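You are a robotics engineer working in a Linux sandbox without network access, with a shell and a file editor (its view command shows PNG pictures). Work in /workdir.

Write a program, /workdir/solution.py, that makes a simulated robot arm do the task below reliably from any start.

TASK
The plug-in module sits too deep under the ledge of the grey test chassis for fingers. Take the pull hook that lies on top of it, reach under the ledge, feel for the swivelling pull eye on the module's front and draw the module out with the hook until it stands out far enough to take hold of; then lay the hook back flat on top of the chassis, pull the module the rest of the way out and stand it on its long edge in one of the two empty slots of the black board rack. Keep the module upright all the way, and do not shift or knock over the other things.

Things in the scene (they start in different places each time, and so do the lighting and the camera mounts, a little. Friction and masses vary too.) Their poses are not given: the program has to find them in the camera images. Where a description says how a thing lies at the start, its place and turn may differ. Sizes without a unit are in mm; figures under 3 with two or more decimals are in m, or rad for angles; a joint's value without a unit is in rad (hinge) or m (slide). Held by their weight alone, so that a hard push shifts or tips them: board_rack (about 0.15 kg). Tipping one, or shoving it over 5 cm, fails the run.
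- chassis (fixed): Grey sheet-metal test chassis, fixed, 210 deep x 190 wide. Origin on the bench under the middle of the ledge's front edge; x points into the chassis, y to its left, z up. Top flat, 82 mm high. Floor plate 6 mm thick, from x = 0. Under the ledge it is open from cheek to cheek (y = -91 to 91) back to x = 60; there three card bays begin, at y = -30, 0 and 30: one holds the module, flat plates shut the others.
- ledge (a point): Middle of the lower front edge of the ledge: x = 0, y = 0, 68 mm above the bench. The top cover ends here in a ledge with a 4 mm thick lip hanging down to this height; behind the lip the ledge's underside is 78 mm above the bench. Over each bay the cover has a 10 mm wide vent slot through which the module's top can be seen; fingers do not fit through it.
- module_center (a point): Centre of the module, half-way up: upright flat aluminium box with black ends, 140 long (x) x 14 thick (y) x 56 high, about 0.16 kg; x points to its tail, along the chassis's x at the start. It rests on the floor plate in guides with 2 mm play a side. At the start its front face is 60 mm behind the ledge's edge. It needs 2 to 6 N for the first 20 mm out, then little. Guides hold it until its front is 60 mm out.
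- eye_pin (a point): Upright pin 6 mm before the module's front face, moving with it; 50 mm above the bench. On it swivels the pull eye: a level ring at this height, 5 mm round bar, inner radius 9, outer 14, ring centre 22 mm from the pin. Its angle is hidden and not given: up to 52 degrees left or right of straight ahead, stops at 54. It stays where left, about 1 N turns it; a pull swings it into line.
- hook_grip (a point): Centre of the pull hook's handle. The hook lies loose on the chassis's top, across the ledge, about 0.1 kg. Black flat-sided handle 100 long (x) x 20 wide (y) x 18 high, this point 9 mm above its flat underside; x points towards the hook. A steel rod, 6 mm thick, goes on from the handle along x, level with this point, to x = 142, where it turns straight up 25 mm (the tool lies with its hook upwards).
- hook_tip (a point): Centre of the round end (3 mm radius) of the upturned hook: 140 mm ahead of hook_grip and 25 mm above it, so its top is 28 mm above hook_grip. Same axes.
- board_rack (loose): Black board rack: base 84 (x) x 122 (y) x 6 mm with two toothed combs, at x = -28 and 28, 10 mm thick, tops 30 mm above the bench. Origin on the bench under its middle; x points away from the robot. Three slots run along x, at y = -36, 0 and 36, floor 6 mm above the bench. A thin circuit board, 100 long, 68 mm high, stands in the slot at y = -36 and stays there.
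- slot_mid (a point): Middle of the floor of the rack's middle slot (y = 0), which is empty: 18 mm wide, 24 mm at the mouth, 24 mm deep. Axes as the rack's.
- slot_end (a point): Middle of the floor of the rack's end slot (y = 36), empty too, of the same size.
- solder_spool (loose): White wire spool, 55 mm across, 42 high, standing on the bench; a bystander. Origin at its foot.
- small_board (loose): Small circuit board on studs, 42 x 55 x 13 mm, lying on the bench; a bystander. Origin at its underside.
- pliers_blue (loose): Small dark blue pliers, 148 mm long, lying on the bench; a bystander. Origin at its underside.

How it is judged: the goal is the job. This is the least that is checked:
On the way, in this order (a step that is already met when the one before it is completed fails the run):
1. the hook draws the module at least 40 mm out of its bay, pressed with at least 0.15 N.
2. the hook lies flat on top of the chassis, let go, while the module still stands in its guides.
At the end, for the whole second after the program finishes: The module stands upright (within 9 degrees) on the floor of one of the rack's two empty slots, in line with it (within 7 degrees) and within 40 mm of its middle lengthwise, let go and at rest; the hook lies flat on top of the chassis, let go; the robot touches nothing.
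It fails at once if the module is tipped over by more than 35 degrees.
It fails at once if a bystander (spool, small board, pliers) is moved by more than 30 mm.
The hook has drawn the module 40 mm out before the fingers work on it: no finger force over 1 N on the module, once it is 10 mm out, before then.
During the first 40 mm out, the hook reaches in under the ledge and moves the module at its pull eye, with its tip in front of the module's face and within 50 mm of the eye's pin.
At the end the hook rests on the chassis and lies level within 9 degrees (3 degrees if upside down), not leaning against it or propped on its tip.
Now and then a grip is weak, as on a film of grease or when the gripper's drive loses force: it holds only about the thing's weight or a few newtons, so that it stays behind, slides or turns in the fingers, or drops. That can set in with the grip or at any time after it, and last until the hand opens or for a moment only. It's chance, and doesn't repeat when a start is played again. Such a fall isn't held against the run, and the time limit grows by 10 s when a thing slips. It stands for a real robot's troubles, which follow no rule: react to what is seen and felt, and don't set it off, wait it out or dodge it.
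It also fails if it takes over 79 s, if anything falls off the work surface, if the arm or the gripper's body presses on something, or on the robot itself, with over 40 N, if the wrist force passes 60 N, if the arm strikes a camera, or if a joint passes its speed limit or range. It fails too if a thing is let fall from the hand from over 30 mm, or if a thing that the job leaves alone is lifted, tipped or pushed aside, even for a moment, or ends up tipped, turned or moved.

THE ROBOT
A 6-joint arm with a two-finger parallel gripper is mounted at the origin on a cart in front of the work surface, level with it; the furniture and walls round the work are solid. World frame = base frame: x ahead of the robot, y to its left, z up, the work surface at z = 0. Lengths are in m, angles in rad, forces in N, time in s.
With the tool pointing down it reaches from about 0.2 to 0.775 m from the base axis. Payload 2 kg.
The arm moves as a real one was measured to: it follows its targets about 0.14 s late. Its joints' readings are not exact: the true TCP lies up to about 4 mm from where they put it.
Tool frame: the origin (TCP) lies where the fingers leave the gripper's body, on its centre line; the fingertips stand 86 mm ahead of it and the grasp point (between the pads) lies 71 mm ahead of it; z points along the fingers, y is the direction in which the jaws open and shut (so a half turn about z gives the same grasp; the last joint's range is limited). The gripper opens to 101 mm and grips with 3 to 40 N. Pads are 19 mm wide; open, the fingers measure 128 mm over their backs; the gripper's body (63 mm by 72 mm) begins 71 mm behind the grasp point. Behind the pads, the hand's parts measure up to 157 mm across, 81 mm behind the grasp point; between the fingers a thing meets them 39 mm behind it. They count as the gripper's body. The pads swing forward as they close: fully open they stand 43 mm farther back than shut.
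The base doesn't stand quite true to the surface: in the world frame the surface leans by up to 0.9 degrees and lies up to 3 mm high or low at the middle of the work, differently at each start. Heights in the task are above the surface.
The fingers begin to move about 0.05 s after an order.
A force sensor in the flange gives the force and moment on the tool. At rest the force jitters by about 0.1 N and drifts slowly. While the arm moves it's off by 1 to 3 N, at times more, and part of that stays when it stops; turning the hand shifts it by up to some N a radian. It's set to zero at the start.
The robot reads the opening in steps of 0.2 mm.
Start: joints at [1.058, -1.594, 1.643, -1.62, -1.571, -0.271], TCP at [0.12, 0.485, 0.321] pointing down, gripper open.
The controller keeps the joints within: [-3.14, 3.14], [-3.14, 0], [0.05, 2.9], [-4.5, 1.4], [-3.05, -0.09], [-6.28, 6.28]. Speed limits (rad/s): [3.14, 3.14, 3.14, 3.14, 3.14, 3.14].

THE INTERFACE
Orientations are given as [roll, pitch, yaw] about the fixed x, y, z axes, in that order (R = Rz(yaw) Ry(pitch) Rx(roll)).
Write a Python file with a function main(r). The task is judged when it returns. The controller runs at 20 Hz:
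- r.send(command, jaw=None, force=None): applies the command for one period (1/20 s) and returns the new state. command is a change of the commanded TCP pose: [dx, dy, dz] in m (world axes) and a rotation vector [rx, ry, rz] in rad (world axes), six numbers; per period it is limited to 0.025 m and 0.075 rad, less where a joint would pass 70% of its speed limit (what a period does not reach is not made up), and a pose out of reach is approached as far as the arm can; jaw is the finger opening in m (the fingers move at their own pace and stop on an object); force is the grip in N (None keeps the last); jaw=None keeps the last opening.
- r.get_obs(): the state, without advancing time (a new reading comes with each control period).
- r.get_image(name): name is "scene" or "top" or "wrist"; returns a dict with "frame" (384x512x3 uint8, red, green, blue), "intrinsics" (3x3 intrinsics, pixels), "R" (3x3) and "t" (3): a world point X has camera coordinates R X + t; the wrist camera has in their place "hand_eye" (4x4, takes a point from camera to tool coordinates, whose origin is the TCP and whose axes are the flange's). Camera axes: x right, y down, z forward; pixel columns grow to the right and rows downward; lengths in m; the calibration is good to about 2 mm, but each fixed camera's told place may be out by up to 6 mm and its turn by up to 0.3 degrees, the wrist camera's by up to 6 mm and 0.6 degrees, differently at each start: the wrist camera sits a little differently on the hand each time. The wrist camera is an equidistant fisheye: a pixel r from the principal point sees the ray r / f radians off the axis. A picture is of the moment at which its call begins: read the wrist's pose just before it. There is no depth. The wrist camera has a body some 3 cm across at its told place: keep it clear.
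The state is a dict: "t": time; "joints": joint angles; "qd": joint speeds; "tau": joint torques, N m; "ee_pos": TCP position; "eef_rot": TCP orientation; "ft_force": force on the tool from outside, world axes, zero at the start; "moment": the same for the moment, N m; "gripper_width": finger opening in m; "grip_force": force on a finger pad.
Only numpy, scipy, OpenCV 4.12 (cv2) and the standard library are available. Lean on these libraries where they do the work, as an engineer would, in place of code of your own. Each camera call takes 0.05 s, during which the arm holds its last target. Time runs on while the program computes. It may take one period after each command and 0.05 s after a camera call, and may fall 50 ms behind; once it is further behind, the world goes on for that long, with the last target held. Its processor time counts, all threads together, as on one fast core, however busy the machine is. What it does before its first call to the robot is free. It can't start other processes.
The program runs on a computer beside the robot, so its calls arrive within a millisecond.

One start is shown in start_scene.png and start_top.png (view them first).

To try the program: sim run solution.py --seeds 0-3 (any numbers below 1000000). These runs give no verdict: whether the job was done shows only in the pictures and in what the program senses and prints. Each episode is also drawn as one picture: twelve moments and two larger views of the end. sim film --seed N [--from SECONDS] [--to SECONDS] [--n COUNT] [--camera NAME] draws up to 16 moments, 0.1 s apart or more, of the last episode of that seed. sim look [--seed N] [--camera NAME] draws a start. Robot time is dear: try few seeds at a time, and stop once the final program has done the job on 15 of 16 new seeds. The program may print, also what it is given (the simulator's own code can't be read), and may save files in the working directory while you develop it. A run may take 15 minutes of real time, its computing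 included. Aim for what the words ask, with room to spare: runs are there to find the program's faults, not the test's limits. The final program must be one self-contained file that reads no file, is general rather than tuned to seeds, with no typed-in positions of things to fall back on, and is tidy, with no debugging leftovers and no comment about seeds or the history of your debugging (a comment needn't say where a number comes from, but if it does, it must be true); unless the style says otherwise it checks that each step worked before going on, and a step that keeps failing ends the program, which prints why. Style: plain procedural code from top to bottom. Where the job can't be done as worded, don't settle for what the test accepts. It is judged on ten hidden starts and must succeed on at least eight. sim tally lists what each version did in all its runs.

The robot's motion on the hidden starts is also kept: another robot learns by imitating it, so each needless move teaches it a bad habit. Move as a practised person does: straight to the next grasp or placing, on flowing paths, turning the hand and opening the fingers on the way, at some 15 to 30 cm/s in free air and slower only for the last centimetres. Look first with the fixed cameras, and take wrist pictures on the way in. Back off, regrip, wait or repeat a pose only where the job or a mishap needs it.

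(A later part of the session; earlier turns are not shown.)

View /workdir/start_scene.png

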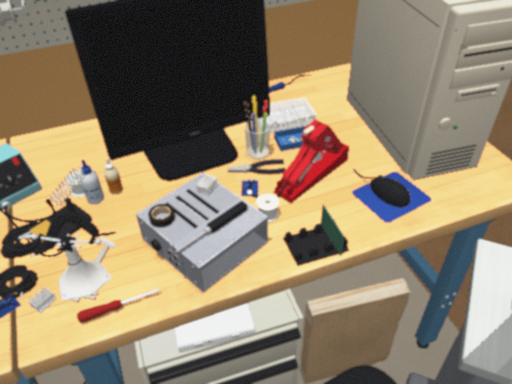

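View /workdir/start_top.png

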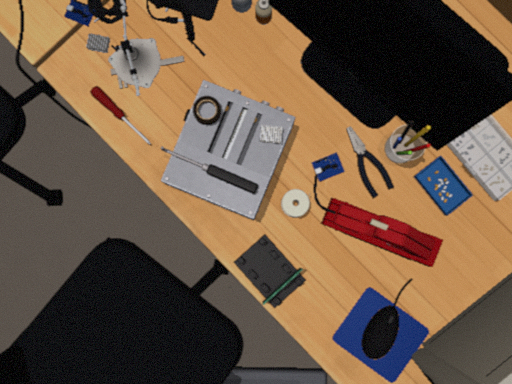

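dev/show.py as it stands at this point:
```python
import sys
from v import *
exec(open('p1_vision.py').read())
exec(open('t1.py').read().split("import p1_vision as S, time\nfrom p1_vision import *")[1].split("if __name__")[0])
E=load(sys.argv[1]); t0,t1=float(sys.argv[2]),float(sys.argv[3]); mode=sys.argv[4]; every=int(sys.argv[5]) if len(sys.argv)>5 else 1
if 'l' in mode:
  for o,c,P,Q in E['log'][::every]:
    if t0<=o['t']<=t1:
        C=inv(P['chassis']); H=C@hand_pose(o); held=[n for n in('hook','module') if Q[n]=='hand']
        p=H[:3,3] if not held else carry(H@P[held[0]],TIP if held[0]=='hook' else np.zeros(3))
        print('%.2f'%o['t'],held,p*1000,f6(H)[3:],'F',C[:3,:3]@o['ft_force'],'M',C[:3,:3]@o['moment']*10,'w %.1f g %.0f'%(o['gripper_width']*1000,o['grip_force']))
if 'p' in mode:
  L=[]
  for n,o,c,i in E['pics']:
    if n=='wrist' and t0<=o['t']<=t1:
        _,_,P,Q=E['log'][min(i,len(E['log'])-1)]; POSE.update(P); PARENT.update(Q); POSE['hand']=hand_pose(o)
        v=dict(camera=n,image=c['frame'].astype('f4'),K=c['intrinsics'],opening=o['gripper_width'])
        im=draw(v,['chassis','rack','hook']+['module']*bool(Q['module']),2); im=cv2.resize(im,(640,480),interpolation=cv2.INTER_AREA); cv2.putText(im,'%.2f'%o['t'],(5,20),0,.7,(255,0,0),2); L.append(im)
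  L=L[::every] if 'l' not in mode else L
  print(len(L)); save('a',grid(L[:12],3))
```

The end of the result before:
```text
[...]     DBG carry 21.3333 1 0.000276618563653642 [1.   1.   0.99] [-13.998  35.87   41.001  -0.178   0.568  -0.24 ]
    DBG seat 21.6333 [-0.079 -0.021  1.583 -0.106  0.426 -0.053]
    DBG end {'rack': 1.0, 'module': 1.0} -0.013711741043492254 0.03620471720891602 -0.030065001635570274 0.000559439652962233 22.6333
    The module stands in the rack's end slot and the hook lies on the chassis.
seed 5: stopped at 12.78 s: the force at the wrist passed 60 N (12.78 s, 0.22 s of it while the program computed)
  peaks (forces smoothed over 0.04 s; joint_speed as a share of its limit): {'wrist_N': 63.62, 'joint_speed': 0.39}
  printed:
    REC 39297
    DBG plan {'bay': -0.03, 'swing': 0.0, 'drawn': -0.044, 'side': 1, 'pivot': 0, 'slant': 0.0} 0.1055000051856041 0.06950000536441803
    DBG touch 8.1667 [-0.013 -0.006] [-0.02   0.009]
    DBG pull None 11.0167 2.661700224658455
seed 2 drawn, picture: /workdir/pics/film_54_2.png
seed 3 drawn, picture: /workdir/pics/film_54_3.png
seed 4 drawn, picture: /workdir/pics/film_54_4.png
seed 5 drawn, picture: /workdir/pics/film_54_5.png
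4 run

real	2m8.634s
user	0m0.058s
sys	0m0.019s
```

```bash
cd /workdir/dev; cp data/r_39297.pkl data/r_crash5.pkl; python3 show.py 39297 10.6 13 lp 1;  python3 show.py 48863 19.2 21.2 l 1; python3 show.py 37406 21.9 22.5 l 1
```

View /workdir/pics/a.png

View /workdir/pics/film_54_5.png

```text
10.67 ['hook'] [-39.89 -29.96  57.93] [-0.01  0.    0.01] F [ 6.65 -0.63 -1.29] M [-0.64 -5.28 -1.9 ] w 18.0 g 44
10.72 ['hook'] [-43.67 -29.98  57.99] [-0.   -0.01 -0.  ] F [ 8.   -1.5  -1.38] M [-1.29 -6.9  -1.85] w 18.0 g 44
10.77 ['hook'] [-48.55 -30.02  57.98] [-0.01 -0.01 -0.01] F [ 7.35 -0.76 -1.14] M [-0.92 -5.83 -1.67] w 18.0 g 44
10.82 ['hook'] [-54.27 -30.03  57.93] [-0.01 -0.01 -0.01] F [ 7.06 -0.41 -1.37] M [-0.43 -5.59 -1.98] w 18.0 g 44
10.87 ['hook'] [-60.03 -30.01  57.94] [-0.01 -0.   -0.01] F [ 6.84 -1.69 -1.61] M [-1.19 -5.3  -1.93] w 18.0 g 44
10.97 ['hook'] [-69.47 -29.96  57.93] [-0.01  0.    0.01] F [ 6.15 -0.89 -0.94] M [-0.84 -4.21 -1.7 ] w 18.0 g 44
11.02 ['hook'] [-72.54 -29.97  57.96] [-0.01 -0.01  0.01] F [ 6.   -1.59 -0.72] M [-0.99 -4.49 -1.65] w 18.0 g 44
11.07 ['hook'] [-74.97 -29.98  57.96] [-0.   -0.01  0.01] F [ 6.51 -0.75 -1.14] M [-0.81 -4.33 -1.97] w 18.0 g 44
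11.12 ['hook'] [-76.38 -29.95  57.99] [-0.   -0.01  0.01] F [ 6.57 -1.18 -1.19] M [-1.   -4.41 -1.79] w 18.0 g 44
11.17 ['hook'] [-76.97 -29.98  57.85] [-0.   -0.01  0.01] F [ 6.25 -1.04 -1.33] M [-0.96 -4.55 -1.81] w 18.0 g 44
11.22 ['hook'] [-76.84 -30.01  57.59] [-0.   -0.01  0.01] F [ 6.59 -1.4  -1.31] M [-0.93 -4.64 -1.93] w 18.0 g 44
11.32 ['hook'] [-75.63 -30.02  56.55] [-0.   -0.01 -0.  ] F [ 6.4  -0.85 -1.19] M [-0.76 -4.25 -1.84] w 18.0 g 44
11.37 ['hook'] [-74.99 -30.    55.55] [ 0.   -0.02 -0.  ] F [ 5.97 -1.01 -1.14] M [-0.88 -4.08 -1.71] w 18.0 g 44
11.42 ['hook'] [-74.47 -29.95  53.35] [ 0.01 -0.03 -0.  ] F [ 5.9  -0.41 -0.21] M [-0.36 -4.08 -1.82] w 18.0 g 44
11.47 ['hook'] [-74.24 -29.98  50.06] [ 0.   -0.02 -0.  ] F [ 5.6  -1.26  0.03] M [-0.78 -3.92 -1.58] w 18.0 g 44
11.52 ['hook'] [-74.44 -29.97  46.5 ] [-0.   -0.01 -0.  ] F [ 6.63 -0.99 -1.48] M [-0.74 -4.88 -1.87] w 18.0 g 44
11.57 ['hook'] [-75.43 -30.05  43.58] [-0.01 -0.   -0.  ] F [ 7.3  -0.96 -1.55] M [-0.7  -6.56 -1.69] w 18.0 g 44
11.67 ['hook'] [-80.1  -30.1   40.39] [-0.02  0.02 -0.01] F [ 6.92 -1.19 -0.66] M [-0.99 -5.48 -1.63] w 18.0 g 44
11.72 ['hook'] [-83.02 -30.11  39.91] [-0.01  0.01 -0.01] F [ 7.02 -2.   -0.81] M [-0.91 -6.56 -1.58] w 18.0 g 44
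11.77 ['hook'] [-87.41 -30.12  39.93] [-0.02  0.02 -0.01] F [ 6.01 -1.92 -2.17] M [-1.18 -5.22 -1.55] w 18.0 g 44
11.82 ['hook'] [-92.41 -30.17  41.13] [-0.03  0.05 -0.01] F [ 5.38 -1.71 -1.76] M [-0.86 -3.62 -1.69] w 18.0 g 44
11.87 ['hook'] [-96.65 -30.13  44.33] [-0.03  0.06 -0.  ] F [ 6.59 -2.17 -1.92] M [-1.23 -4.91 -1.61] w 18.0 g 44
11.97 ['hook'] [-101.48  -29.93   54.69] [-0.01  0.01  0.01] F [ 5.55 -1.03 -0.89] M [-0.05 -3.91 -1.73] w 18.0 g 44
12.02 ['hook'] [-102.87  -30.09   60.81] [-0.03  0.06  0.  ] F [ 5.9  -1.75 -3.5 ] M [-1.27 -3.71 -1.63] w 18.0 g 44
12.07 ['hook'] [-103.53  -30.07   70.42] [-0.05  0.1   0.03] F [ 5.32 -0.92 -3.9 ] M [-1.19 -2.93 -1.64] w 18.0 g 44
12.12 ['hook'] [-103.23  -29.77   82.44] [-0.04  0.08  0.13] F [ 7.08 -0.79 -6.11] M [-1.36  2.67 -2.04] w 18.0 g 43
12.17 ['hook'] [-102.52  -29.05   94.06] [-0.04  0.1   0.44] F [ 4.47 -1.27 -5.61] M [-1.65  5.85 -1.93] w 18.0 g 43
12.22 ['hook'] [-100.78  -27.79  104.32] [-0.03  0.09  1.03] F [ 4.86 -0.89 -4.66] M [-1.51  7.7  -2.31] w 18.0 g 43
12.32 ['hook'] [-95.17 -24.16 118.65] [-0.03  0.06  2.76] F [ 1.85 -0.79 -5.37] M [-1.33 10.44 -1.48] w 18.0 g 42
12.37 ['hook'] [-91.71 -21.65 122.62] [-0.04  0.11  3.99] F [ 2.04 -1.   -5.93] M [-0.23 13.91 -1.05] w 18.0 g 42
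12.42 ['hook'] [-85.59 -17.38 126.07] [-0.05  0.12  6.02] F [ 0.95 -0.49 -3.73] M [ 0.24 17.27 -0.96] w 18.0 g 42
12.47 ['hook'] [-77.4  -11.78 128.48] [-0.06  0.13  8.71] F [ 0.89  0.71 -5.17] M [-0.   16.87 -0.83] w 18.0 g 42
12.52 ['hook'] [-68.65  -5.76 129.75] [-0.07  0.16 11.64] F [-0.22 -0.9  -5.02] M [ 0.45 18.94  0.  ] w 18.0 g 42
12.57 ['hook'] [-60.02   0.14 130.41] [-0.09  0.16 14.57] F [ 0.91 -0.09 -6.02] M [ 0.46 17.02  0.08] w 18.0 g 42
12.67 ['hook'] [-45.95  10.12 130.58] [-0.11  0.16 19.63] F [ 1.31 -1.4  -6.1 ] M [-1.03 15.76  0.28] w 18.0 g 42
12.72 ['hook'] [-41.06  14.37 130.05] [-0.09  0.31 21.9 ] F [-25.04  -7.4    6.76] M [-27.43  98.71   1.57] w 18.0 g 44
12.77 ['hook'] [-36.93  18.84 128.08] [-0.09  0.84 24.8 ] F [-64.49 -28.04  25.98] M [-92.87 222.72   1.67] w 18.0 g 46
6
19.24 ['module'] [ -80.15 -131.33   69.88] [-0.02 -0.01  0.35] F [-3.06 -2.21 -1.08] M [ 1.54  0.83 -0.39] w 12.4 g 35
19.29 ['module'] [ -78.46 -142.59   69.82] [-0.02 -0.01  0.37] F [-2.39 -2.28 -2.02] M [ 0.01  0.5  -0.42] w 12.4 g 35
19.34 ['module'] [ -76.66 -153.96   69.81] [-0.03 -0.02  0.36] F [-2.87 -2.88 -1.67] M [-0.51  0.36 -0.35] w 12.4 g 35
19.39 ['module'] [ -75.02 -164.71   69.76] [-0.03 -0.02  0.36] F [-2.8  -2.26 -2.39] M [-0.89  0.29 -0.4 ] w 12.4 g 35
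19.49 ['module'] [ -72.57 -181.84   69.5 ] [-0.04 -0.01  0.32] F [-2.42 -3.07 -2.16] M [-1.31  0.36 -0.36] w 12.4 g 35
19.54 ['module'] [ -71.73 -187.33   69.14] [-0.03 -0.02  0.33] F [-3.02 -2.18 -2.07] M [-0.99  0.26 -0.39] w 12.4 g 35
19.59 ['module'] [ -71.03 -191.77   68.21] [-0.03 -0.04  0.35] F [-3.1  -3.47 -1.54] M [-1.67  0.12 -0.51] w 12.4 g 35
19.64 ['module'] [ -70.64 -194.63   66.72] [-0.03 -0.04  0.36] F [-2.39 -3.01 -2.18] M [-1.12  0.16 -0.4 ] w 12.4 g 35
19.69 ['module'] [ -70.5  -196.19   65.16] [-0.03 -0.02  0.37] F [-2.5  -3.22 -2.16] M [-0.6   0.44 -0.36] w 12.4 g 35
19.74 ['module'] [ -70.43 -196.97   64.04] [-0.03 -0.02  0.38] F [-2.52 -2.38 -2.08] M [-0.19  0.64 -0.28] w 12.4 g 35
19.79 ['module'] [ -70.41 -197.33   63.3 ] [-0.02 -0.01  0.39] F [-2.54 -1.93 -1.52] M [-0.2   0.53 -0.34] w 12.4 g 35
19.84 ['module'] [ -70.36 -197.53   62.7 ] [-0.02 -0.02  0.4 ] F [-2.61 -2.46 -1.37] M [ 0.1   0.36 -0.38] w 12.4 g 35
19.89 ['module'] [ -70.29 -197.6    61.88] [-0.02 -0.03  0.4 ] F [-3.02 -2.13 -1.84] M [ 0.05  0.31 -0.35] w 12.4 g 35
19.99 ['module'] [ -70.32 -198.19   59.29] [ 0.   -0.03  0.41] F [-2.6  -2.35 -2.16] M [ 0.02  0.58 -0.32] w 12.4 g 35
20.04 ['module'] [ -70.27 -198.07   58.17] [ 0.   -0.04  0.41] F [-3.05 -2.38 -1.75] M [ 0.11  0.51 -0.41] w 12.4 g 35
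20.09 ['module'] [ -70.23 -197.94   56.56] [-0.   -0.04  0.41] F [-3.05 -2.56 -1.53] M [ 0.13  0.36 -0.46] w 12.4 g 35
20.14 ['module'] [ -70.26 -197.71   54.61] [-0.01 -0.03  0.41] F [-2.57 -2.18 -1.45] M [ 0.08  0.49 -0.35] w 12.4 g 35
20.19 ['module'] [ -70.28 -197.43   52.67] [-0.01 -0.03  0.42] F [-2.69 -2.26 -1.81] M [ 0.18  0.33 -0.55] w 12.4 g 35
20.29 ['module'] [ -70.26 -197.09   49.42] [-0.01 -0.02  0.43] F [-2.76 -2.94 -1.6 ] M [ 0.21  0.63 -0.47] w 12.4 g 35
20.34 ['module'] [ -70.18 -196.9    47.91] [-0.01 -0.03  0.43] F [-2.24 -2.81 -1.39] M [ 0.24  0.36 -0.31] w 12.4 g 35
20.39 ['module'] [ -70.17 -196.73   45.74] [-0.01 -0.04  0.44] F [-2.6  -2.07 -1.65] M [ 0.19  0.26 -0.37] w 12.4 g 35
20.44 ['module'] [ -70.21 -196.6    43.21] [-0.02 -0.04  0.44] F [-2.48 -2.1  -1.15] M [ 0.16  0.35 -0.39] w 12.4 g 35
20.49 ['module'] [ -70.33 -196.52   40.98] [-0.02 -0.02  0.44] F [-2.71 -1.64 -2.09] M [ 0.16  0.54 -0.34] w 12.4 g 35
20.59 ['module'] [ -70.28 -196.44   38.47] [-0.02 -0.01  0.45] F [-2.69 -2.39 -1.78] M [ 0.03  0.53 -0.39] w 12.4 g 35
20.64 ['module'] [ -70.26 -196.43   37.75] [-0.02 -0.02  0.45] F [-2.68 -2.19 -1.65] M [ 0.16  0.27 -0.42] w 12.4 g 35
20.69 ['module'] [ -70.27 -196.4    37.03] [-0.02 -0.03  0.45] F [-2.44 -2.06 -2.1 ] M [ 0.2   0.49 -0.28] w 12.4 g 35
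20.74 ['module'] [ -70.3  -196.37   36.28] [-0.02 -0.03  0.46] F [-3.02 -2.5  -1.38] M [ 0.17  0.34 -0.43] w 12.4 g 35
20.79 ['module'] [ -70.33 -196.37   35.54] [-0.02 -0.03  0.46] F [-2.92 -1.98 -1.85] M [ 0.18  0.52 -0.34] w 12.4 g 35
20.89 ['module'] [ -70.37 -196.43   34.38] [-0.02 -0.02  0.46] F [-2.73 -2.6  -1.66] M [ 0.11  0.52 -0.33] w 12.4 g 35
20.94 ['module'] [ -70.36 -196.4    33.9 ] [-0.02 -0.03  0.47] F [-3.17 -2.48 -0.84] M [ 0.06  1.19 -0.44] w 12.4 g 35
20.99 ['module'] [ -69.96 -196.36   33.72] [-0.02 -0.1   0.47] F [-6.04 -2.19 14.44] M [ 0.11 10.09 -0.43] w 12.4 g 37
21.04 ['module'] [ -69.45 -196.32   33.65] [-0.02 -0.18  0.48] F [-8.04 -1.23 24.08] M [ 0.24 15.65 -0.63] w 12.4 g 38
21.09 ['module'] [ -69.29 -196.29   33.79] [-0.01 -0.21  0.48] F [-5.25 -1.28 13.27] M [ 0.52  7.11 -0.48] w 12.4 g 37
21.14 ['module'] [ -69.44 -196.3    33.85] [-0.01 -0.19  0.48] F [-2.44 -1.35  4.57] M [ 1.03 -2.12 -0.4 ] w 12.4 g 36
21.19 ['module'] [ -69.54 -196.32   33.88] [-0.01 -0.17  0.47] F [-2.34 -1.82  2.52] M [ 0.49 -2.94 -0.35] w 12.4 g 35
21.93 ['module'] [-104.01 -215.35   38.04] [ -0.    -0.01 -18.45] F [ 0.11 -3.57 -1.83] M [-0.18  0.89 -0.29] w 12.2 g 35
21.98 ['module'] [-103.98 -215.37   37.32] [ -0.    -0.02 -18.45] F [ 0.31 -3.4  -2.29] M [-0.25  0.84 -0.21] w 12.2 g 35
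22.03 ['module'] [-103.94 -215.36   36.62] [ -0.    -0.02 -18.45] F [ 0.39 -3.07 -2.39] M [-0.18  0.72 -0.2 ] w 12.2 g 35
22.08 ['module'] [-103.93 -215.37   35.88] [  0.    -0.02 -18.45] F [ 0.33 -3.23 -2.7 ] M [-0.15  0.83 -0.18] w 12.2 g 35
22.13 ['module'] [-103.93 -215.37   35.16] [ -0.    -0.02 -18.45] F [ 0.38 -3.74 -2.31] M [-0.33  0.74 -0.27] w 12.2 g 35
22.23 ['module'] [-103.15 -215.48   34.9 ] [  0.03  -0.16 -18.45] F [-3.79 -2.52 20.42] M [ 2.72 13.59 -0.31] w 12.2 g 38
22.28 ['module'] [-102.79 -215.51   34.87] [  0.04  -0.22 -18.44] F [-4.84 -1.48 26.22] M [ 3.64 16.58 -0.3 ] w 12.2 g 39
22.33 ['module'] [-102.63 -215.51   35.01] [  0.05  -0.25 -18.44] F [-2.57 -1.98 15.8 ] M [ 2.15  9.2  -0.28] w 12.2 g 37
22.38 ['module'] [-102.69 -215.49   35.1 ] [  0.05  -0.24 -18.44] F [-0.14 -2.57  7.31] M [ 1.24  0.87 -0.27] w 12.2 g 36
22.43 ['module'] [-102.74 -215.47   35.13] [  0.05  -0.23 -18.44] F [ 0.88 -2.68  4.04] M [ 1.02 -2.53 -0.17] w 12.2 g 36
22.48 ['module'] [-103.1  -215.47   34.9 ] [  0.03  -0.17 -18.44] F [-0.27 -3.37  0.05] M [-0.41  0.51 -0.22] w 17.4 g 0
```

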